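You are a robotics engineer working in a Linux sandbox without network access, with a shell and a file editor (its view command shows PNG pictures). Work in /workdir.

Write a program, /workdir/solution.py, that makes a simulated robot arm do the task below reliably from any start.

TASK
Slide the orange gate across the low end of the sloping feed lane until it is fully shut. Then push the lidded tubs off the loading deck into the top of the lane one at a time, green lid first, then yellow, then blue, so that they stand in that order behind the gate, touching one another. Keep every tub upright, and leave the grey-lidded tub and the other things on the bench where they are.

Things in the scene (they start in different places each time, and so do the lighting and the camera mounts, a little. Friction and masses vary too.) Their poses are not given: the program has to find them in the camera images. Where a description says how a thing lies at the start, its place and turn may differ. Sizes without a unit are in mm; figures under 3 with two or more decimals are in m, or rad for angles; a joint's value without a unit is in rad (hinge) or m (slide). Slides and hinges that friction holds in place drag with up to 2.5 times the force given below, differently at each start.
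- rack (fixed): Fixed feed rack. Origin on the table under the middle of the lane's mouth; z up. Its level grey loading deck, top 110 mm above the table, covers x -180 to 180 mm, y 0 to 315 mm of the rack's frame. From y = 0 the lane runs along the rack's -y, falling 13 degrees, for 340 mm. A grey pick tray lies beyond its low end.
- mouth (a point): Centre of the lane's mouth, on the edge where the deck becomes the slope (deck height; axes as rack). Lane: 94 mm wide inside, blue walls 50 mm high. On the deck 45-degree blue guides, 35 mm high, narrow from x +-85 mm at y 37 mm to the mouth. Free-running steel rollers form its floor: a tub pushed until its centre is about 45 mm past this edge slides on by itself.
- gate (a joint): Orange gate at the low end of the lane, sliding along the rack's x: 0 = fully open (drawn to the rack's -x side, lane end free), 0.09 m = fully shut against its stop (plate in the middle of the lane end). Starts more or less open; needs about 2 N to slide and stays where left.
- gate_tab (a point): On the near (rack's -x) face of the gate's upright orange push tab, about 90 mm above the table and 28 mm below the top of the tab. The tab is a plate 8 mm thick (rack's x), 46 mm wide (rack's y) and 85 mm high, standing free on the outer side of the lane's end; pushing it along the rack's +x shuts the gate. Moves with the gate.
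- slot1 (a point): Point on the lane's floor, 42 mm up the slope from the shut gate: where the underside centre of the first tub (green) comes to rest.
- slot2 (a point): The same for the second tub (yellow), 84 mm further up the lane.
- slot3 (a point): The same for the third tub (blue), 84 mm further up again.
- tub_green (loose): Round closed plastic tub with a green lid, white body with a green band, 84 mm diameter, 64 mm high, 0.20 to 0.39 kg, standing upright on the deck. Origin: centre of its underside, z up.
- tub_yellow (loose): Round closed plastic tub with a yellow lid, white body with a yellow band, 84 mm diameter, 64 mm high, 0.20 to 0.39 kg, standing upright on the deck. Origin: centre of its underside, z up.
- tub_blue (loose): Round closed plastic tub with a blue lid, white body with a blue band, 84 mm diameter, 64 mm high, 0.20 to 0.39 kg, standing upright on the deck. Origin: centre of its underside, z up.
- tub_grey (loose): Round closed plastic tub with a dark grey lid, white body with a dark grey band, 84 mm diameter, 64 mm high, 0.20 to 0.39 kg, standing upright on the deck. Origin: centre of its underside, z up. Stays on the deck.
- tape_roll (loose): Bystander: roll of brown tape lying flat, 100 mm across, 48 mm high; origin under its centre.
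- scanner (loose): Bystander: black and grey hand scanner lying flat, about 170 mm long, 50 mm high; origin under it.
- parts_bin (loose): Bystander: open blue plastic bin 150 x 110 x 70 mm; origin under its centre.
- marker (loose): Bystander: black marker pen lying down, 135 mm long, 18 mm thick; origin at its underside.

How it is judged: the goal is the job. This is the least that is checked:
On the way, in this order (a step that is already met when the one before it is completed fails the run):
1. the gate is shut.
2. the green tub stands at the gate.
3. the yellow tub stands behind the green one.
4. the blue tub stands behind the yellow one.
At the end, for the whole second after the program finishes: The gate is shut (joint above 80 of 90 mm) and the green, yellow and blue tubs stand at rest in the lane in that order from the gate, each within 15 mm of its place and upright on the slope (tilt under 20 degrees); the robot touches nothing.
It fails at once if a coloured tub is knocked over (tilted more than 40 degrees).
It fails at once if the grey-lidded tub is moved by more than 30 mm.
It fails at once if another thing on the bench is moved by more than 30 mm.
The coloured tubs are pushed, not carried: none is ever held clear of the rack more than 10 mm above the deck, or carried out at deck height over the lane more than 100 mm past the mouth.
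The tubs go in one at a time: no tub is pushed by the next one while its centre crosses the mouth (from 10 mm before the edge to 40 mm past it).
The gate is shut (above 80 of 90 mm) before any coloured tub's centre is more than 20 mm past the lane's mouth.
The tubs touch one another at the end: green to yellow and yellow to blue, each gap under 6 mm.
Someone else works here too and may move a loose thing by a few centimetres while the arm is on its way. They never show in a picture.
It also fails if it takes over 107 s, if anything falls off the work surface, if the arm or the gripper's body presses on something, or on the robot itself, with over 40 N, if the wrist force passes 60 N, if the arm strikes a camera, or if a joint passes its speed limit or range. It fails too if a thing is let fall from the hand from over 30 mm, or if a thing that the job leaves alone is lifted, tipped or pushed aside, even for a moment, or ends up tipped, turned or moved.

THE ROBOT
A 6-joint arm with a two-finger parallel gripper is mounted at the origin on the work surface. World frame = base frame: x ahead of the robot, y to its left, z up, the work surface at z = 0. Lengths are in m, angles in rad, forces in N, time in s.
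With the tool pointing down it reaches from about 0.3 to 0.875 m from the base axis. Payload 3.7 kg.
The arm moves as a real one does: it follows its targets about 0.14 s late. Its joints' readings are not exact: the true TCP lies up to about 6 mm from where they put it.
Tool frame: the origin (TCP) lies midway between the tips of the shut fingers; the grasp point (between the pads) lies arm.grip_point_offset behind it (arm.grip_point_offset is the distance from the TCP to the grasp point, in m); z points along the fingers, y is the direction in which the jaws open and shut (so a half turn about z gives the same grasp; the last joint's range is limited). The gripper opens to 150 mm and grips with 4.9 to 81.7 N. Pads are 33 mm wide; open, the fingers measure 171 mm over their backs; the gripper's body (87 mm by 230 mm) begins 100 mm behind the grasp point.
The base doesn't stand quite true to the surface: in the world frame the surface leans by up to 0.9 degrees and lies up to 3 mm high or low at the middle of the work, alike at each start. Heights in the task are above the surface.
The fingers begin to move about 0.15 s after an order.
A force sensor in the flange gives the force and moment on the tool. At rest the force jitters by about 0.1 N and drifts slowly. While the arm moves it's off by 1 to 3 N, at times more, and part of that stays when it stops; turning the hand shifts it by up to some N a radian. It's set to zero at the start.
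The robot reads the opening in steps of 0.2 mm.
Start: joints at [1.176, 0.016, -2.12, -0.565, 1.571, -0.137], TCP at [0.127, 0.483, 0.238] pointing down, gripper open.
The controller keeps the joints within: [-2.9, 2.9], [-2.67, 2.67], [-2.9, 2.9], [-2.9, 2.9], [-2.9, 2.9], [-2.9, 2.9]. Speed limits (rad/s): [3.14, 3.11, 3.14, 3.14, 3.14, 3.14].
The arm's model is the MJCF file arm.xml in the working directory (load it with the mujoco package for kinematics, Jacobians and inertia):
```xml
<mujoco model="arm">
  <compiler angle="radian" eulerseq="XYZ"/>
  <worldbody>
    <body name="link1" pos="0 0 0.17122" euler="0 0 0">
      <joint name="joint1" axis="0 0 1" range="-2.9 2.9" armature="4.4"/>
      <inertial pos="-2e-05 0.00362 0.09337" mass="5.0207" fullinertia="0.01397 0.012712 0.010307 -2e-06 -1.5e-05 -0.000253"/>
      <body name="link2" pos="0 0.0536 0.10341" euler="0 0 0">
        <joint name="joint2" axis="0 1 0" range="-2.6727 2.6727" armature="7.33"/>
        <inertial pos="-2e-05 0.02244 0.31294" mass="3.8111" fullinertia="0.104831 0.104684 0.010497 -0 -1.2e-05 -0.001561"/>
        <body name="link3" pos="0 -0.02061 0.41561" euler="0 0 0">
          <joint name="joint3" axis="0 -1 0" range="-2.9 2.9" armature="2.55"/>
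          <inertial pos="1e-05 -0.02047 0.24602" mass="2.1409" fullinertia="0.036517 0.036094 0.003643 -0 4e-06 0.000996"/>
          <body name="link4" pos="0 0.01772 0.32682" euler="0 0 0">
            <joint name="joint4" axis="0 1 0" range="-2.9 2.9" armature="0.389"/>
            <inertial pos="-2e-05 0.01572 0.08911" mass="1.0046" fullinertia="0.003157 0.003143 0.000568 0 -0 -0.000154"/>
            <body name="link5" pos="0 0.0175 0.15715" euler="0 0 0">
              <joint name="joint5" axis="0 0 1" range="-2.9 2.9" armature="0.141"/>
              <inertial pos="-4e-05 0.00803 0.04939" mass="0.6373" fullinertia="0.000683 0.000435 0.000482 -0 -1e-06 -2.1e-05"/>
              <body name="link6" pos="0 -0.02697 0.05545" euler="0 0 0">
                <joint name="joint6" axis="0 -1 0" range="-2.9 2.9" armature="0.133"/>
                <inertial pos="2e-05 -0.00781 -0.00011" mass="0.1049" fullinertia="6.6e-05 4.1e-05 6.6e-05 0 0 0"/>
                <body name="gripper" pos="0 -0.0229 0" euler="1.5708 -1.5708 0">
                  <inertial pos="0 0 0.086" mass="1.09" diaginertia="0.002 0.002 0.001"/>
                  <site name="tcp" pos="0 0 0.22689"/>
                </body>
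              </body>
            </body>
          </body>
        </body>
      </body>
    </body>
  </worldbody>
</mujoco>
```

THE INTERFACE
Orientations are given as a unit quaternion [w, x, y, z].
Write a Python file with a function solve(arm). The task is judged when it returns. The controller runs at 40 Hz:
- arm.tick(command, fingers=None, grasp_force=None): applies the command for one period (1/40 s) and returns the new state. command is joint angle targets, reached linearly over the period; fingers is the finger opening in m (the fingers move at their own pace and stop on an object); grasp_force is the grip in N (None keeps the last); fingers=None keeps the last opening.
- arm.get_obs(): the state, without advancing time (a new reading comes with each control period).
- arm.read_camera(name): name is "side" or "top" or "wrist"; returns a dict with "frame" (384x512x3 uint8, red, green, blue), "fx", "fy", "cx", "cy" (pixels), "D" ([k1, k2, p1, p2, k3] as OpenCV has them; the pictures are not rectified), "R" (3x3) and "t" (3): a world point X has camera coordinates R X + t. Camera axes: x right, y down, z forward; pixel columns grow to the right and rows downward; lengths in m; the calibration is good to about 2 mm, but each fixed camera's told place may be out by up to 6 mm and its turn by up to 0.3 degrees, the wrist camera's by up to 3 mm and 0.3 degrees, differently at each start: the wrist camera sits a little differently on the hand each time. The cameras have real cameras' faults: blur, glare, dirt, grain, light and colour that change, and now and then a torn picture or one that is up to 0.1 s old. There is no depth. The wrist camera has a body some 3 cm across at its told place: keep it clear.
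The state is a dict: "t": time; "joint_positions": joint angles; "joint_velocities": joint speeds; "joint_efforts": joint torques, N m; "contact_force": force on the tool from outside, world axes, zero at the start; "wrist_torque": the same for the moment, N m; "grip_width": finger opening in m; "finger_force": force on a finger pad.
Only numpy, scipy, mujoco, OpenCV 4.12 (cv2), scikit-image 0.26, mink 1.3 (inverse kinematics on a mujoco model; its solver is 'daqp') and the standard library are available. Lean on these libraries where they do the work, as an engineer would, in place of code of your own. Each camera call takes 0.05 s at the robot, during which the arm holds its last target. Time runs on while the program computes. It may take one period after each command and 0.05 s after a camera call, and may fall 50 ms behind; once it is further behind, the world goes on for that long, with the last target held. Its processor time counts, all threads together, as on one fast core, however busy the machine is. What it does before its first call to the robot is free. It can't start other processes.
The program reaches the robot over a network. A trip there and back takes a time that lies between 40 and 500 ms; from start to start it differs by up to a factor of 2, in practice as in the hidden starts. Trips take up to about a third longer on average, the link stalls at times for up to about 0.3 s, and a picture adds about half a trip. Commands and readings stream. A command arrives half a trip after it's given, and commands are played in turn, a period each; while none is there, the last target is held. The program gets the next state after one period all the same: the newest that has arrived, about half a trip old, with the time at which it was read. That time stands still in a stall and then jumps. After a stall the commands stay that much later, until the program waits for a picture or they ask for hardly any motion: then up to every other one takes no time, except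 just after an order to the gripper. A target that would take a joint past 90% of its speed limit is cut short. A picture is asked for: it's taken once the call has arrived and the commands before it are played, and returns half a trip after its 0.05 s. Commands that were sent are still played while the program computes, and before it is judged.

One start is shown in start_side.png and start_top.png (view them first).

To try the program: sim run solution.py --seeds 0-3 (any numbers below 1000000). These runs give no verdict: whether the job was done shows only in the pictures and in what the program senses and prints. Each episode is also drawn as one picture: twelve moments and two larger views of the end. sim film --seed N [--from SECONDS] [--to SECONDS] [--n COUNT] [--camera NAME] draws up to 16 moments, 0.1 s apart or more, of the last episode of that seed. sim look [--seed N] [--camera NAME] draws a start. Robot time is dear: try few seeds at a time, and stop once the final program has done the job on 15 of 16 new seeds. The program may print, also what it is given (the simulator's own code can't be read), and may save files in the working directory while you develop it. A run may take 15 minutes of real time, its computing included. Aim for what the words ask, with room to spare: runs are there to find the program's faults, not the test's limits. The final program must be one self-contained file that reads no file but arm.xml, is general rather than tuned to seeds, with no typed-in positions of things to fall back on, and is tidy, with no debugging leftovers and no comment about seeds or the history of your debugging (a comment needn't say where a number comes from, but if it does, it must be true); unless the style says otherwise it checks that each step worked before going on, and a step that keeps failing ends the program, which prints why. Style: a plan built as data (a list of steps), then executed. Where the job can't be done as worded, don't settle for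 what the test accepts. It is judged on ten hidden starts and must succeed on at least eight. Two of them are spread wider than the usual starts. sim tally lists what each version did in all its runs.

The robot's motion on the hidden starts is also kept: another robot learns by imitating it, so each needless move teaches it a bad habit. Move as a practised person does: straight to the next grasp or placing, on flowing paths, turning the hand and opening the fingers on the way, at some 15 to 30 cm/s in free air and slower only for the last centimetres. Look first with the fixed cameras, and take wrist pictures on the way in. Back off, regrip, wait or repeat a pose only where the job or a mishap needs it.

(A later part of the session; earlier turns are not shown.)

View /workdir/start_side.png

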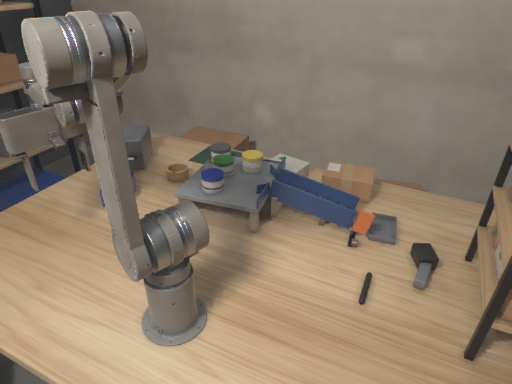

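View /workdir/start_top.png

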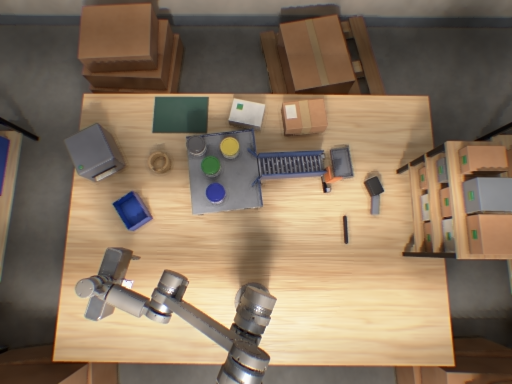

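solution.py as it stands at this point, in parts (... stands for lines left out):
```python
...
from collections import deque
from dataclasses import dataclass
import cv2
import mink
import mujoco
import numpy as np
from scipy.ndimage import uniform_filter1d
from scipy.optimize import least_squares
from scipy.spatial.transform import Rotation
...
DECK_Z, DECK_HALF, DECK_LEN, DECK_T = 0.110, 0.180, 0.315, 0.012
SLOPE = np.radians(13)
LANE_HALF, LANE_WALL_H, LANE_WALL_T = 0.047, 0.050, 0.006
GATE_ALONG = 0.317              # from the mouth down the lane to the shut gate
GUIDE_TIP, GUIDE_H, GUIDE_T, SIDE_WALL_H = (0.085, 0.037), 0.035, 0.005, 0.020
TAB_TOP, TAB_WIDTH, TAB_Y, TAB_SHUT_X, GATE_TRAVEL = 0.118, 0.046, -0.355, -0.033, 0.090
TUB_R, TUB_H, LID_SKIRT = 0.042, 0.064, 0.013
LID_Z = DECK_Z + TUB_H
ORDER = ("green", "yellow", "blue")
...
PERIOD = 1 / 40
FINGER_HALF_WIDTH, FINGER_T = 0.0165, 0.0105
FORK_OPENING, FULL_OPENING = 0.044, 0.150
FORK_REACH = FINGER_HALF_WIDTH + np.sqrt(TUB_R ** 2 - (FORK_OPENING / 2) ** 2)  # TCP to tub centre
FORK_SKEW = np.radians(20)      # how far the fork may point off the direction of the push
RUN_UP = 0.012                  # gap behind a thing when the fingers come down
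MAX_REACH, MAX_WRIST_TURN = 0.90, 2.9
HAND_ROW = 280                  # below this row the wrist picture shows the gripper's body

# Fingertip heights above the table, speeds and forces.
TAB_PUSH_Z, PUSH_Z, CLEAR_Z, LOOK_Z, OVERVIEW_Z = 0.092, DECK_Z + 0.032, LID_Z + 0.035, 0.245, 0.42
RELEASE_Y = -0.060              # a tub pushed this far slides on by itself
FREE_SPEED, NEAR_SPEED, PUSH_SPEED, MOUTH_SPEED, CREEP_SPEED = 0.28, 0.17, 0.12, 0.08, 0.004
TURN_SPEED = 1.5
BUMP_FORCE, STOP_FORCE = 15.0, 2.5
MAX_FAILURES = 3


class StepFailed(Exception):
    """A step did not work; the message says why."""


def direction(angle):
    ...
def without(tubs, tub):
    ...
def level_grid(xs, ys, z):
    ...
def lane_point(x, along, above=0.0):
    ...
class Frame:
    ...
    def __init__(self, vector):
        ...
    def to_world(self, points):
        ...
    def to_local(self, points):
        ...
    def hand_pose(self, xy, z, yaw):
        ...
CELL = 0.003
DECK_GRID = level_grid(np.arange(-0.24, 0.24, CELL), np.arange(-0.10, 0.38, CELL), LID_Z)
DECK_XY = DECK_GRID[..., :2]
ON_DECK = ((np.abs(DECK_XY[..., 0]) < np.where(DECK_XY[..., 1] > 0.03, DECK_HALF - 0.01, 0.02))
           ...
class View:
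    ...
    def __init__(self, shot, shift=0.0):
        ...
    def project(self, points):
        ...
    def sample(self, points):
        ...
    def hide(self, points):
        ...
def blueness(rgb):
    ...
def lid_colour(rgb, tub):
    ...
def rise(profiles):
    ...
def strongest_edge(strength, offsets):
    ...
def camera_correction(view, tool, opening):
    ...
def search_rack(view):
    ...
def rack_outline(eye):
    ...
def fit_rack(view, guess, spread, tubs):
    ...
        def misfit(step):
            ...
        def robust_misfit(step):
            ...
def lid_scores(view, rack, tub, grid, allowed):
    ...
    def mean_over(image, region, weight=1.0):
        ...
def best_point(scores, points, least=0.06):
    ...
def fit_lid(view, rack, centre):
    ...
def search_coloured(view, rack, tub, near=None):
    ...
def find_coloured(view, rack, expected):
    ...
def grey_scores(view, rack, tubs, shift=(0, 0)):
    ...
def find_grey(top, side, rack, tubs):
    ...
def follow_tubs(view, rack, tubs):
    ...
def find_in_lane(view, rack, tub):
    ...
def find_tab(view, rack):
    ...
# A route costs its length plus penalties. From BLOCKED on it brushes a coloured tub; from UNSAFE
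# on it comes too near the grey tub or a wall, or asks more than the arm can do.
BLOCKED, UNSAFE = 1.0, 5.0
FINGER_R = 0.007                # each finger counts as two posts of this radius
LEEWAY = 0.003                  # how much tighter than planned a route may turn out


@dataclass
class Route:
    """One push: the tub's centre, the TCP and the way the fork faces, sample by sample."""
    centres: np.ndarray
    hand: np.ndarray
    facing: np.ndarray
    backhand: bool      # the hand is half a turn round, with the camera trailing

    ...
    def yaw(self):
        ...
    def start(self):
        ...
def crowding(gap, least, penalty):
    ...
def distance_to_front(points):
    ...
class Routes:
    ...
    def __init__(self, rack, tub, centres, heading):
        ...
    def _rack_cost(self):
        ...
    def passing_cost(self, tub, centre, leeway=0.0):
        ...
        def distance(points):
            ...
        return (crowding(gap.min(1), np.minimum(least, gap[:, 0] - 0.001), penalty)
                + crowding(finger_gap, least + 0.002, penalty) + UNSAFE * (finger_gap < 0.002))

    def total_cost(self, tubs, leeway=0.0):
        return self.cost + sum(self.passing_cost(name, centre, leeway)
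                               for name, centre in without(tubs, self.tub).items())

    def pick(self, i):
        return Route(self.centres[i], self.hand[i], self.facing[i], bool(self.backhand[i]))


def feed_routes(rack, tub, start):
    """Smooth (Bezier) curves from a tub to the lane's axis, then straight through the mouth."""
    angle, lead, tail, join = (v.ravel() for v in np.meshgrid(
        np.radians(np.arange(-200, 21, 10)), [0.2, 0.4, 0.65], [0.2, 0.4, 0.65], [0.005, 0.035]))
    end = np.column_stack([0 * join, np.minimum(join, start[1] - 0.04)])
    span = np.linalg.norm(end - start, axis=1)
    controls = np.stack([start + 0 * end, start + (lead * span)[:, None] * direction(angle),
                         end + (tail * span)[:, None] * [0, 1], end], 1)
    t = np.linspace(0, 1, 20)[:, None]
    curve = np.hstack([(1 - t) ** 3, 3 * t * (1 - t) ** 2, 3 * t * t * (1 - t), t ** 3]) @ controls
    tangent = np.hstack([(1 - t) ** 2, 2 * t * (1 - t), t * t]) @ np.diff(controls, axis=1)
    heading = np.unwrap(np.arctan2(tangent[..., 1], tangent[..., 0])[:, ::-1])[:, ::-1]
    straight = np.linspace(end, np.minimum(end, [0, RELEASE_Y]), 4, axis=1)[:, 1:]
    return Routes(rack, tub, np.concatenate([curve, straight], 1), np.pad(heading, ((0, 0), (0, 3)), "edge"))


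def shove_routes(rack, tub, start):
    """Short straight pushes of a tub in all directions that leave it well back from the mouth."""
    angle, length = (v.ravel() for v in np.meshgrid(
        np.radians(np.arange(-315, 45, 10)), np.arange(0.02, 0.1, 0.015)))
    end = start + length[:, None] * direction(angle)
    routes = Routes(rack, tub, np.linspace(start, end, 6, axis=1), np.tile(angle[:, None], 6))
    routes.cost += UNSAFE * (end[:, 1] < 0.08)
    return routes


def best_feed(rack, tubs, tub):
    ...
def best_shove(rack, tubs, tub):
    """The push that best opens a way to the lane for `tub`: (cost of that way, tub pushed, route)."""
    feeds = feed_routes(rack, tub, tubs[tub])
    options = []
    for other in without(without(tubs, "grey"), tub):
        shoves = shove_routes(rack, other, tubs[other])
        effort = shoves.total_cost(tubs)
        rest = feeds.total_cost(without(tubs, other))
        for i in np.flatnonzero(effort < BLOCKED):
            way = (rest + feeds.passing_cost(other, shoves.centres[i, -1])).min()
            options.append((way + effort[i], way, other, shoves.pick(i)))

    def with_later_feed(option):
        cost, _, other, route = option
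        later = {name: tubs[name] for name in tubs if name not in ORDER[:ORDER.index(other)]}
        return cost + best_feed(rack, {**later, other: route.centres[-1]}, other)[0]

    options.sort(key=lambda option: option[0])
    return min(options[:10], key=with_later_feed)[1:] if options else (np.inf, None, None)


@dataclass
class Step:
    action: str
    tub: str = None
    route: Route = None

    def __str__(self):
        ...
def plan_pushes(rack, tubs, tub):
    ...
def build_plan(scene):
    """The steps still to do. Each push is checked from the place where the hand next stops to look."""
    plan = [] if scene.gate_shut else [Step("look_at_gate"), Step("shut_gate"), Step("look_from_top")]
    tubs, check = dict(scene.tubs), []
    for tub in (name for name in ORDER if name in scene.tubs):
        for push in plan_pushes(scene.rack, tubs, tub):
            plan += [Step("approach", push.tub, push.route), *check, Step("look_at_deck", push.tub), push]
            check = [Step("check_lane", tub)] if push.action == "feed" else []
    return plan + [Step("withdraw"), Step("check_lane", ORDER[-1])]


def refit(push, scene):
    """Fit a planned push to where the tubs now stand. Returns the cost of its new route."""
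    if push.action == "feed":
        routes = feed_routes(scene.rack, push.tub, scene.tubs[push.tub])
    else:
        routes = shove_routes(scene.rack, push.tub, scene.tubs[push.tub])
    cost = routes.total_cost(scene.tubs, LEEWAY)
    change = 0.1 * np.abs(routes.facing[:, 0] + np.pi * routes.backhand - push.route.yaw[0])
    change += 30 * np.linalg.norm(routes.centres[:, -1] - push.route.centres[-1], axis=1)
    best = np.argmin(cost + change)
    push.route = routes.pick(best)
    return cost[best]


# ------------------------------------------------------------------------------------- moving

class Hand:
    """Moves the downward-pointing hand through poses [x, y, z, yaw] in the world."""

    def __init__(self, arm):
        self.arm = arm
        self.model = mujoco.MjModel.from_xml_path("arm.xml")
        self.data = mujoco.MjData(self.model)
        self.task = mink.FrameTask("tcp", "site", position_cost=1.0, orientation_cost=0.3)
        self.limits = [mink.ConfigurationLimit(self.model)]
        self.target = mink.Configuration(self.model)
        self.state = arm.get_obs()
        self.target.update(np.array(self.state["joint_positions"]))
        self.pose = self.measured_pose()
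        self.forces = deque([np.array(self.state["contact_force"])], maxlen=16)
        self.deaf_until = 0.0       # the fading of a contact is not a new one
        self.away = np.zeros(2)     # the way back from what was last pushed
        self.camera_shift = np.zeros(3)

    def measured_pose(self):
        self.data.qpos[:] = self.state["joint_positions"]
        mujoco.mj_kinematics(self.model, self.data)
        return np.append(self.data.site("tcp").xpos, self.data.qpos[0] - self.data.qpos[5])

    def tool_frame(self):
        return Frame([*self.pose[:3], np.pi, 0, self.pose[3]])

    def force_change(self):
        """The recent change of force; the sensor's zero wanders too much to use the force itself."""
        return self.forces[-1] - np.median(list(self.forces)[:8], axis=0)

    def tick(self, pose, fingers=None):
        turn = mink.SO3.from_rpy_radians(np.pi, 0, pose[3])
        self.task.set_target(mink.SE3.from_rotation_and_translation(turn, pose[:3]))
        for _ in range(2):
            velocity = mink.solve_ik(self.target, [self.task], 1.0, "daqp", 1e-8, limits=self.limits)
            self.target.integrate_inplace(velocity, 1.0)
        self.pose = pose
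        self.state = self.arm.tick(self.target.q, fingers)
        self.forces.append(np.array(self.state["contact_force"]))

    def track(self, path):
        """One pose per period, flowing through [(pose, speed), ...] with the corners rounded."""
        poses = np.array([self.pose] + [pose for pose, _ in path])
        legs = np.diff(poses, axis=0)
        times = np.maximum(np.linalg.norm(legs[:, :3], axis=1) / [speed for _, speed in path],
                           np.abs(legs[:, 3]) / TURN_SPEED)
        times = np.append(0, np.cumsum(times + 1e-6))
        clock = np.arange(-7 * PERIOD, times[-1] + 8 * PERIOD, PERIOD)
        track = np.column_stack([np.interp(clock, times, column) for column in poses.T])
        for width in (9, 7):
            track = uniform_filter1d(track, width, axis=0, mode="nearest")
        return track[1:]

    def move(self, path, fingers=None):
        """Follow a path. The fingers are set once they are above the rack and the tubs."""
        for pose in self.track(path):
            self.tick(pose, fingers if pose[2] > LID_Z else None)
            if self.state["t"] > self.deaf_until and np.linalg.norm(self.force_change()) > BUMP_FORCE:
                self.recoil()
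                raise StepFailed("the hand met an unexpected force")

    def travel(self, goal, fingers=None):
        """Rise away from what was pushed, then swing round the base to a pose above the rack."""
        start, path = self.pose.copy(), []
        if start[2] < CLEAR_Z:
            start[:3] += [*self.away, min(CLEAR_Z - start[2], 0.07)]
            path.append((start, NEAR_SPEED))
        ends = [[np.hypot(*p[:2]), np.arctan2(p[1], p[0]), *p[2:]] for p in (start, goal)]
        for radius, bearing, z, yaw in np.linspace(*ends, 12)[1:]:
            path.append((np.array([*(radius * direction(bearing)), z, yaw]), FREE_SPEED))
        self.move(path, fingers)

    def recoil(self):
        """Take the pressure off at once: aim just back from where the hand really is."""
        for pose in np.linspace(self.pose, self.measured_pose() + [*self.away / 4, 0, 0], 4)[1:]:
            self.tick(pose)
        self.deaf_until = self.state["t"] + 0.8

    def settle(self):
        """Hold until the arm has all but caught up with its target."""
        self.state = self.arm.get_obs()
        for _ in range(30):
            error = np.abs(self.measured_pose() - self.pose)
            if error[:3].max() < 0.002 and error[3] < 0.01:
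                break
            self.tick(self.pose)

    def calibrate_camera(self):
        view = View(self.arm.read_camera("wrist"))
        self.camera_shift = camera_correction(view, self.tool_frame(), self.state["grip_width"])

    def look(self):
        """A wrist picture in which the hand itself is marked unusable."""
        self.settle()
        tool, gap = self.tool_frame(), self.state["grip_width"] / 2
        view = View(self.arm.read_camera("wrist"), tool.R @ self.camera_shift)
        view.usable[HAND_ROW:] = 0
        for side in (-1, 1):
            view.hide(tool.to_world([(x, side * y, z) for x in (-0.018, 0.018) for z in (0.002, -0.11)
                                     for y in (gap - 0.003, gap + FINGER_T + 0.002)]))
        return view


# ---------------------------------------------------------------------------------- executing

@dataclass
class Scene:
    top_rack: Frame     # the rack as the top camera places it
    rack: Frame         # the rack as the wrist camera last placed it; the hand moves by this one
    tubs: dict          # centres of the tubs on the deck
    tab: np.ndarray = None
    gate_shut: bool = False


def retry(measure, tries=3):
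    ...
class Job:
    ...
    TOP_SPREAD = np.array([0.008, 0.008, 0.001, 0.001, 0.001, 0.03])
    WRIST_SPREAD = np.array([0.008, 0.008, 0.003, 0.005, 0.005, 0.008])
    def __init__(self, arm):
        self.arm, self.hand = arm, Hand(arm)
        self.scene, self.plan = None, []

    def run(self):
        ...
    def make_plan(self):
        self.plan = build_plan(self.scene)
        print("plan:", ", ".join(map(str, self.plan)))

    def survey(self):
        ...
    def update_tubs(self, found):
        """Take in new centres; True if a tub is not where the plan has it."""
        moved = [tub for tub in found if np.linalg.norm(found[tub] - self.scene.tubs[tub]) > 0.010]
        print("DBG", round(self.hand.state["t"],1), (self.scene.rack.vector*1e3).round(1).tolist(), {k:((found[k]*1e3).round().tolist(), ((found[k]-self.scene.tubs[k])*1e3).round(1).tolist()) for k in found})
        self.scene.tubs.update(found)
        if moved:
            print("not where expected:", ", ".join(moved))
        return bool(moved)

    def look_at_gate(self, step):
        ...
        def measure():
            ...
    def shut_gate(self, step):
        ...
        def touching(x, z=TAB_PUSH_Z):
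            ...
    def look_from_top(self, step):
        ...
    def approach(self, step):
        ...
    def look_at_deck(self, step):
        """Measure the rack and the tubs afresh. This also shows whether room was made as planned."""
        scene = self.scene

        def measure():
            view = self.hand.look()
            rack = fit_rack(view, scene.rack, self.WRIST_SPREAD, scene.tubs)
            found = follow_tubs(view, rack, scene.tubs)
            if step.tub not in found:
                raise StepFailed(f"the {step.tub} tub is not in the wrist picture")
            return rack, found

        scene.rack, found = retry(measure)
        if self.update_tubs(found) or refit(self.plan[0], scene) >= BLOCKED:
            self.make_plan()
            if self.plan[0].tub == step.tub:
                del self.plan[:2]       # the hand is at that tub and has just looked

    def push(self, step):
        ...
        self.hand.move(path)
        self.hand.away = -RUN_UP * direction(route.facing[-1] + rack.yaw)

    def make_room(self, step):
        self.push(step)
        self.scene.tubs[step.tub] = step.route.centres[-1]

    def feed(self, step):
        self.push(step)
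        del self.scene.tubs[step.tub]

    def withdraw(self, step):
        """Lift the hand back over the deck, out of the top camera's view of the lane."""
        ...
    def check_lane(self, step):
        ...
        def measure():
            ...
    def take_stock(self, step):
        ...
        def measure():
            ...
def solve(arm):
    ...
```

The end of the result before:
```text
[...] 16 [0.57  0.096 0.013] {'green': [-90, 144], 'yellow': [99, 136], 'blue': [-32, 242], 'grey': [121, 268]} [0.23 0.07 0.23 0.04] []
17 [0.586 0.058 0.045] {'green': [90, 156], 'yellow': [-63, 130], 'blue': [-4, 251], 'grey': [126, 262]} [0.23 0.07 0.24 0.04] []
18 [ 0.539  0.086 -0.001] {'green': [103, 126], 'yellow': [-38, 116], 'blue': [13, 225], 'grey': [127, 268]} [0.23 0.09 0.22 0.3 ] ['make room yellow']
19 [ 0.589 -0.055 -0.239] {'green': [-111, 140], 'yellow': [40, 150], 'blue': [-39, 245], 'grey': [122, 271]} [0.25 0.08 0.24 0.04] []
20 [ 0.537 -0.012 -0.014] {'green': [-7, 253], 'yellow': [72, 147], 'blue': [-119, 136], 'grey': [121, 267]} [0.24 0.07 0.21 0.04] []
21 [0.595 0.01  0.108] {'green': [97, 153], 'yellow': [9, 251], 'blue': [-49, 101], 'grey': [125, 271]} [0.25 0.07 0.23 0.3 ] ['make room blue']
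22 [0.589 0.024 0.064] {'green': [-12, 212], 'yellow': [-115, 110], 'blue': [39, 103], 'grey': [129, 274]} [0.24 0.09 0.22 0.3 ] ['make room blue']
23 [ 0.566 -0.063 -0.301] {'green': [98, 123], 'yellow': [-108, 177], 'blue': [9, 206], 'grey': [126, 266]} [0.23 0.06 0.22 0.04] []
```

```bash
cd /workdir; python - <<'E'
s=open('solution.py').read()
s=s.replace('''    tubs, check = dict(scene.tubs), []
    for tub in (name for name in ORDER if name in scene.tubs):
        for push in plan_pushes(scene.rack, tubs, tub):
            plan += [Step("approach", push.tub, push.route), *check, Step("look_at_deck", push.tub), push]
            check = [Step("check_lane", tub)] if push.action == "feed" else []
''','''    tubs, last = dict(scene.tubs), None
    for tub in (name for name in ORDER if name in scene.tubs):
        for push in plan_pushes(scene.rack, tubs, tub):
            plan.append(Step("approach", push.tub, push.route))
            if last and last.action == "feed":
                plan.append(Step("check_lane", last.tub))
            plan.append(Step("look_at_deck", push.tub))
            if last and last.action == "make_room":
                plan.append(Step("check_room", last.tub))
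            plan.append(push)
            last = push
''')
s=s.replace('''        if self.update_tubs(found) or refit(self.plan[0], scene) >= BLOCKED:''','''        push = next(later for later in self.plan if later.route)
        if self.update_tubs(found) or refit(push, scene) >= BLOCKED:''')
s=s.replace('''afresh. This also shows whether room was made as planned."""''','''afresh, and fit the coming push to them."""''')
s=s.replace('''        self.scene.tubs.update(found)
''','''        self.scene.tubs.update(found)
        self.scene.just_seen = tuple(found)
''')
s=s.replace('''    gate_shut: bool = False
''','''    gate_shut: bool = False
    just_seen: tuple = ()
''')
s=s.replace('''    def feed(self, step):''','''    def check_room(self, step):
        """The tub that was pushed aside must be where planned; if the wrist camera missed it, ask the top one."""
        scene = self.scene
        if step.tub not in scene.just_seen:
            view = View(self.arm.read_camera("top"))
            found = find_coloured(view, scene.top_rack, {step.tub: scene.tubs[step.tub]})
            if not found or self.update_tubs(found):
                raise StepFailed(f"the {step.tub} tub is not where it was pushed to")

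    def feed(self, step):''')
s=s.replace('''        self.plan = build_plan(self.scene)
        print("plan:"''','''        self.plans_made += 1
        if self.plans_made > MAX_PLANS:
            raise StepFailed("the tubs keep turning up in unexpected places")
        self.plan = build_plan(self.scene)
        print("plan:"''')
s=s.replace("self.scene, self.plan = None, []","self.scene, self.plan, self.plans_made = None, [], 0").replace("MAX_FAILURES = 3","MAX_FAILURES, MAX_PLANS = 3, 8")
open('solution.py','w').write(s)
E
cat > dev/stress.py <<'E'
import sys;sys.path[:0]=['.']
from solution import *
import solution as S,time,collections
from multiprocessing import Pool
def layout(rng,mode):
    w=.015*(mode>0)
    while 1:
        P=[rng.uniform([-.12-w,.10-w],[-.04+w,.21]),rng.uniform([.04-w,.10-w],[.112+w,.165+w]),rng.uniform([-.085,.175],[.025+w,.263+w]),rng.uniform([.12,.262],[.131,.274])]
        if min(np.linalg.norm(a-b) for i,a in enumerate(P) for b in P[:i])>.112:break
    t=dict(zip(rng.permutation(ORDER).tolist()+['grey'],P))
    if mode==2:
        k=ORDER[rng.integers(3)]
        for _ in range(100):
            c=t[k]+rng.uniform(.02,.04)*direction(rng.uniform(0,6.3))
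            if min(np.linalg.norm(c-b) for b in without(t,k).values())>.088 and -.145<c[0]<.131 and c[1]<.28 and distance_to_front(c)>.044:t[k]=c;break
    m=1.3 if mode==1 else 1
    return Frame([.55+m*rng.uniform(-.055,.055),.045+m*rng.uniform(-.115,.115),0,0,0,m*rng.uniform(-.33,.33)]),t
def one(a):
    rng=np.random.default_rng(a);r,t=layout(rng,a[0]);t0=dict(t);n=0;tag=set()
    for tub in ORDER:
        b=dict(t)
        try:p=plan_pushes(r,t,tub)
        except StepFailed as e:return 'none',r,t0,tub
        for s in p[:-1]:b[s.tub]=s.route.centres[-1];n+=1
        if best_feed(r,b,tub)[0]>=BLOCKED:tag.add('plough')
        if p[-1].route.backhand:tag.add('back')
    return f'{n}'+''.join(sorted(tag)),r,t0,None
if __name__=='__main__':
  for mode in(0,1,2):
    R=Pool(4).map(one,[(mode,i) for i in range(400)]);print(mode,collections.Counter(x[0] for x in R))
    for x in [x for x in R if 'none' in x[0] or 'plough' in x[0]][:12]:print('  ',x[0],x[3],x[1].vector[[0,1,5]].round(2),{k:(c*1e3).round().astype(int).tolist() for k,c in x[2].items()})
E
OMP_NUM_THREADS=1 python dev/stress.py
```

```text
0 Counter({'0': 252, '1': 89, '0back': 45, '2': 6, '1back': 5, '2back': 2, '1backplough': 1})
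   1backplough None [ 0.51 -0.01  0.03] {'yellow': [-68, 140], 'blue': [42, 115], 'green': [-36, 252], 'grey': [127, 264]}
1 Counter({'0': 241, '1': 110, '0back': 35, '1back': 10, '2': 3, '2backplough': 1})
   2backplough None [0.52 0.06 0.12] {'yellow': [-54, 159], 'blue': [55, 124], 'green': [12, 275], 'grey': [128, 265]}
2 Counter({'0': 222, '1': 109, '0back': 38, '1back': 12, '2': 8, 'none': 5, '2back': 2, '2plough': 2, '1backplough': 1, '1plough': 1})
   1backplough None [ 0.57  0.07 -0.03] {'blue': [-83, 141], 'green': [113, 177], 'yellow': [1, 235], 'grey': [120, 269]}
   none yellow [0.53 0.06 0.28] {'blue': [-64, 118], 'yellow': [80, 185], 'green': [-54, 275], 'grey': [123, 272]}
   none yellow [ 0.52  0.12 -0.19] {'yellow': [-135, 64], 'blue': [65, 98], 'green': [-10, 225], 'grey': [131, 273]}
   2plough None [ 0.5   0.05 -0.05] {'yellow': [-50, 156], 'blue': [80, 142], 'green': [35, 251], 'grey': [126, 269]}
   none blue [ 0.53  0.04 -0.03] {'yellow': [-29, 98], 'green': [119, 124], 'blue': [47, 220], 'grey': [127, 266]}
   1plough None [ 0.58 -0.05  0.21] {'blue': [-115, 195], 'green': [29, 164], 'yellow': [13, 251], 'grey': [128, 271]}
   none green [ 0.55  0.02 -0.07] {'green': [-126, 57], 'yellow': [61, 105], 'blue': [-40, 199], 'grey': [131, 270]}
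   none green [0.58 0.05 0.29] {'blue': [-126, 103], 'green': [119, 169], 'yellow': [-43, 230], 'grey': [127, 263]}
   2plough None [ 0.5  -0.01  0.06] {'blue': [-34, 113], 'yellow': [66, 99], 'green': [-20, 239], 'grey': [122, 265]}
```

```bash
cd /workdir; python - <<'E'
s=open('solution.py').read()
a=s.index('def feed_routes(');b=s.index('def shove_routes(')
s=s[:a]+'''def feed_routes(rack, tub, start):
    """Pushes that may set off straight, curve (Bezier) on to the lane's axis and pass the mouth."""
    angle, run, lead, tail, join = (v.ravel() for v in np.meshgrid(
        np.radians(np.arange(-220, 41, 10)), [0.002, 0.045], [0.25, 0.55], [0.2, 0.4, 0.65], [0.005, 0.035]))
    begin = start + run[:, None] * direction(angle)
    end = np.column_stack([0 * join, np.minimum(join, begin[:, 1] - 0.04)])
    span = np.linalg.norm(end - begin, axis=1)
    controls = np.stack([begin, begin + (lead * span)[:, None] * direction(angle),
                         end + (tail * span)[:, None] * [0, 1], end], 1)
    t = np.linspace(0, 1, 18)[:, None]
    curve = np.hstack([(1 - t) ** 3, 3 * t * (1 - t) ** 2, 3 * t * t * (1 - t), t ** 3]) @ controls
    tangent = np.hstack([(1 - t) ** 2, 2 * t * (1 - t), t * t]) @ np.diff(controls, axis=1)
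    heading = np.unwrap(np.arctan2(tangent[..., 1], tangent[..., 0])[:, ::-1])[:, ::-1]
    centres = np.concatenate([np.linspace(start, begin, 2, endpoint=False, axis=1), curve,
                              np.linspace(end, np.minimum(end, [0, RELEASE_Y]), 4, axis=1)[:, 1:]], 1)
    return Routes(rack, tub, centres, np.pad(heading, ((0, 0), (2, 3)), "edge"))


'''+s[b:]
a=s.index('    def with_later_feed(');b=s.index('@dataclass\nclass Step')
s=s[:a]+'''    best_cost, best = np.inf, (np.inf, None, None)
    for count, (cost, way, other, route) in enumerate(sorted(options, key=lambda option: option[0])):
        if cost > best_cost or count >= (8 if best_cost < 2 * BLOCKED else 40):
            break
        later = {name: tubs[name] for name in tubs if name not in ORDER[:ORDER.index(other)]}
        cost += best_feed(rack, {**later, other: route.centres[-1]}, other)[0]
        if cost < best_cost:
            best_cost, best = cost, (way, other, route)
    return best


'''+s[b:]
s=s.replace('''    feeds = feed_routes(rack, tub, tubs[tub])
    options = []''','''    feeds = feed_routes(rack, tub, tubs[tub])
    feeds.keep(np.argsort(feeds.total_cost({"grey": tubs["grey"]}))[:250])
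    options = []''')
s=s.replace('''    def pick(self, i):''','''    def keep(self, chosen):
        for name in ("centres", "hand", "facing", "backhand", "fingers", "cost"):
            setattr(self, name, getattr(self, name)[chosen])

    def pick(self, i):''')
open('solution.py','w').write(s)
E
OMP_NUM_THREADS=1 python dev/stress.py;  OMP_NUM_THREADS=1 python dev/t2.py | cut -c1-3,120-
```

View /workdir/m.png

```text
0 Counter({'0': 256, '1': 85, '0back': 46, '1back': 6, '2': 4, '2back': 2, '1backplough': 1})
   1backplough None [ 0.51 -0.01  0.03] {'yellow': [-68, 140], 'blue': [42, 115], 'green': [-36, 252], 'grey': [127, 264]}
1 Counter({'0': 242, '1': 106, '0back': 39, '1back': 9, '2': 3, '2backplough': 1})
   2backplough None [0.52 0.06 0.12] {'yellow': [-54, 159], 'blue': [55, 124], 'green': [12, 275], 'grey': [128, 265]}
2 Counter({'0': 224, '1': 104, '0back': 41, '1back': 15, '2': 8, 'none': 4, '2backplough': 1, '1backplough': 1, '2back': 1, '2plough': 1})
   2backplough None [ 0.57  0.07 -0.03] {'blue': [-83, 141], 'green': [113, 177], 'yellow': [1, 235], 'grey': [120, 269]}
   1backplough None [0.53 0.06 0.28] {'blue': [-64, 118], 'yellow': [80, 185], 'green': [-54, 275], 'grey': [123, 272]}
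   none yellow [ 0.52  0.12 -0.19] {'yellow': [-135, 64], 'blue': [65, 98], 'green': [-10, 225], 'grey': [131, 273]}
   none blue [ 0.53  0.04 -0.03] {'yellow': [-29, 98], 'green': [119, 124], 'blue': [47, 220], 'grey': [127, 266]}
   none green [ 0.55  0.02 -0.07] {'green': [-126, 57], 'yellow': [61, 105], 'blue': [-40, 199], 'grey': [131, 270]}
   none green [0.58 0.05 0.29] {'blue': [-126, 103], 'green': [119, 169], 'yellow': [-43, 230], 'grey': [127, 263]}
   2plough None [ 0.5  -0.01  0.06] {'blue': [-34, 113], 'yellow': [66, 99], 'green': [-20, 239], 'grey': [122, 265]}
0 [ 0.21 0.08] []
1 [21 0.07] []
2 [0.19 0.33] ['make room blue']
3 [0.19 0.05] []
4 [  0.05] []
5 [.2  0.31] ['make room yellow']
6 [ 0.33] ['make room blue']
7 [ 0.21 0.06] []
8 [19 0.28] ['make room yellow']
9 [9 0.05] []
10 5 0.19 0.05] []
11 5 0.19 0.05] []
12 1 0.06] []
13   0.05] []
14 2  0.05] []
15 06 0.2  0.05] []
16 2  0.06] []
17   0.05] []
18  0.19 0.29] ['make room yellow']
19 6 0.2  0.05] []
20  0.2  0.05] []
21  0.4 ] ['make room blue']
22 .2  0.3 ] ['make room blue']
23 0.2  0.05] []
```

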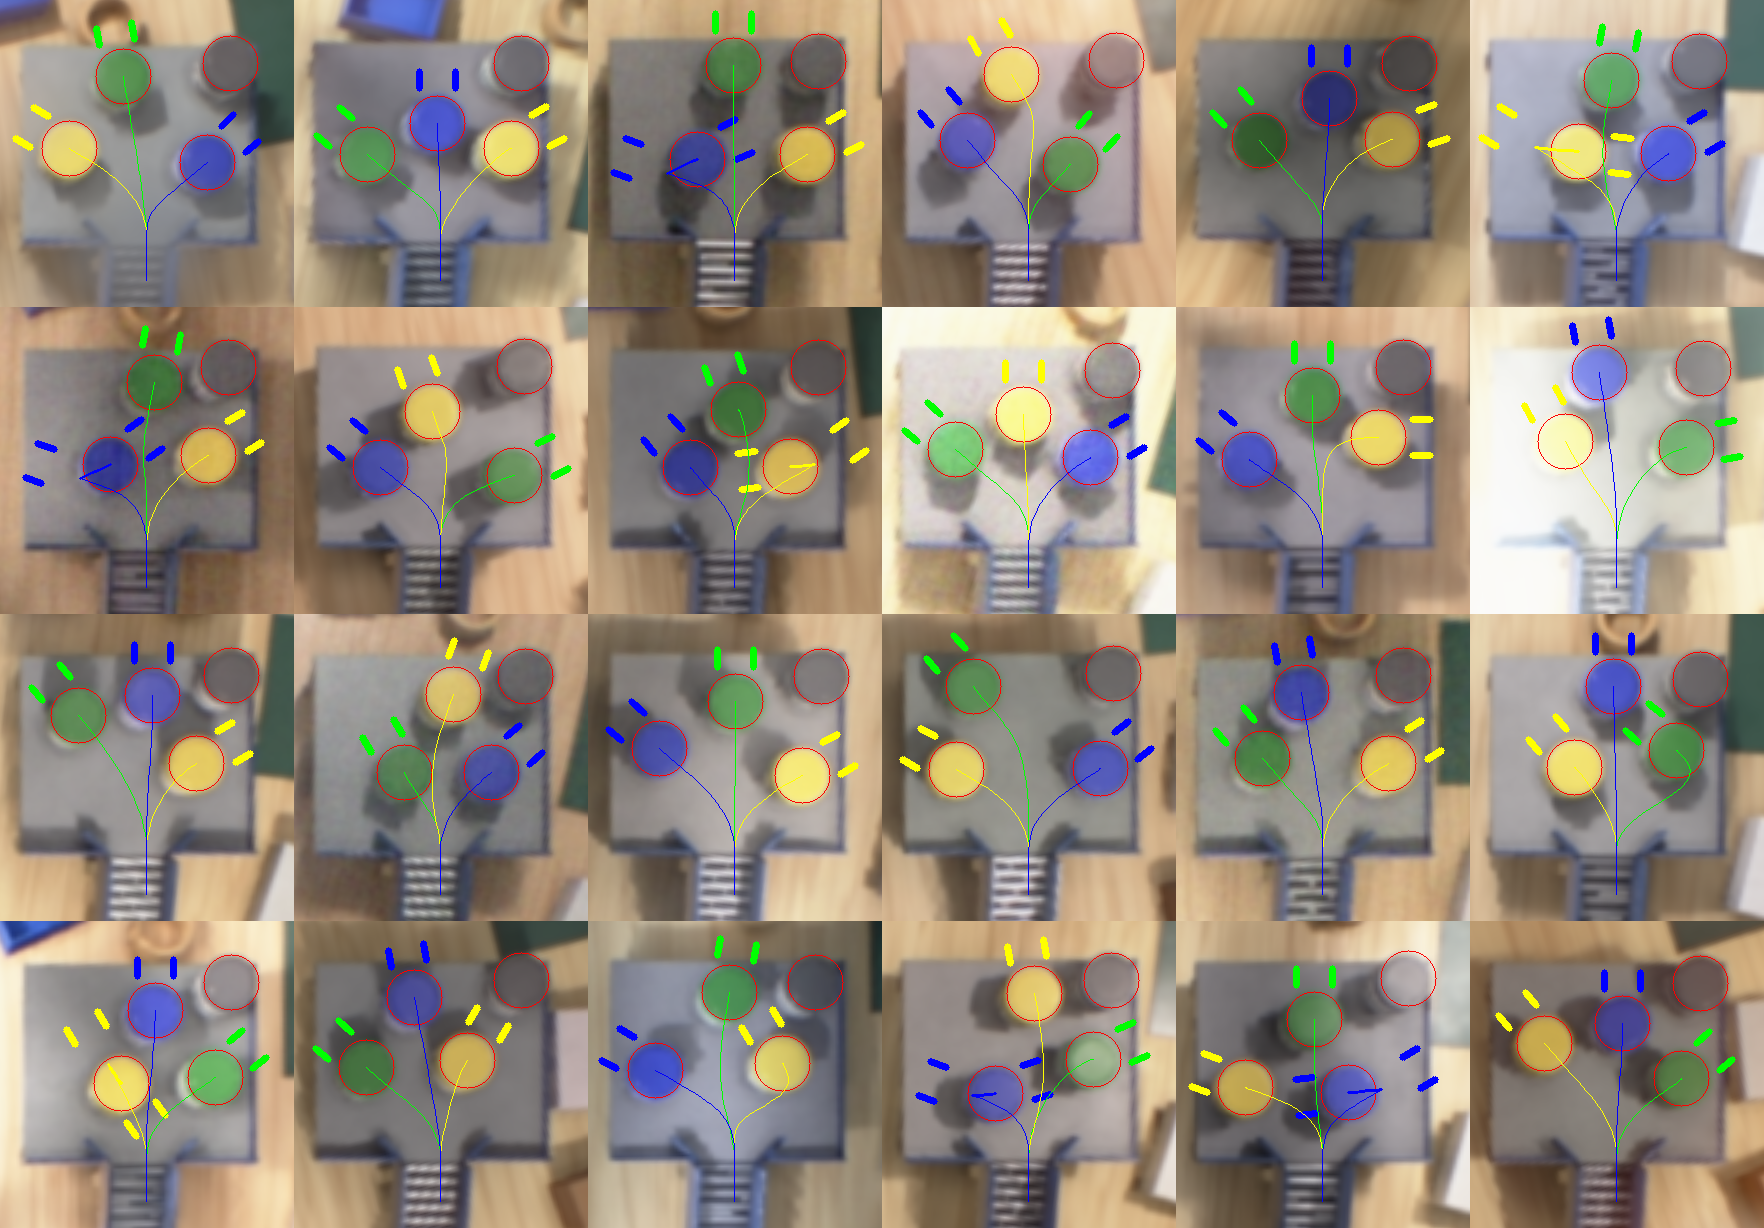

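```bash
cd /workdir; python - <<'E'
import sys;sys.path[:0]=['.']
from solution import *
for rv,t,tub in [([.58,.05,0,0,0,.29],{'blue': [-126, 103], 'green': [119, 169], 'yellow': [-43, 230], 'grey': [127, 263]},'green'),([.53,.04,0,0,0,-.03],{'blue': [47, 220], 'grey': [127, 266]},'blue'),([.55,.02,0,0,0,-.07],{'green': [-126, 57], 'yellow': [61, 105], 'blue': [-40, 199], 'grey': [131, 270]},'green')]:
    t={k:np.array(v)*1e-3 for k,v in t.items()};r=feed_routes(Frame(rv),tub,t[tub]);c=r.total_cost(t)
    for i in np.argsort(c)[:3]:print(c[i].round(2),np.degrees(r.facing[i,0]).round(),r.backhand[i],r.cost[i].round(2),r._rack_cost()[i].round(2),{k:r.passing_cost(k,v)[i].round(2) for k,v in without(t,tub).items()})
    print()
E
```

```text
6.49 -160.0 False 0.33 0.0 {'blue': np.float64(0.0), 'yellow': np.float64(0.0), 'grey': np.float64(6.16)}
6.49 -160.0 False 0.33 0.0 {'blue': np.float64(0.0), 'yellow': np.float64(0.0), 'grey': np.float64(6.16)}
6.49 -160.0 False 0.33 0.0 {'blue': np.float64(0.0), 'yellow': np.float64(0.0), 'grey': np.float64(6.16)}

1.09 -80.0 False 0.34 0.0 {'grey': np.float64(0.75)}
1.1 -80.0 False 0.35 0.0 {'grey': np.float64(0.75)}
1.11 -80.0 False 0.36 0.0 {'grey': np.float64(0.75)}

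13.62 10.0 False 7.25 6.94 {'yellow': np.float64(6.37), 'blue': np.float64(0.0), 'grey': np.float64(0.0)}
13.63 10.0 False 7.26 6.94 {'yellow': np.float64(6.37), 'blue': np.float64(0.0), 'grey': np.float64(0.0)}
13.73 10.0 False 7.24 6.95 {'yellow': np.float64(6.48), 'blue': np.float64(0.0), 'grey': np.float64(0.0)}
```

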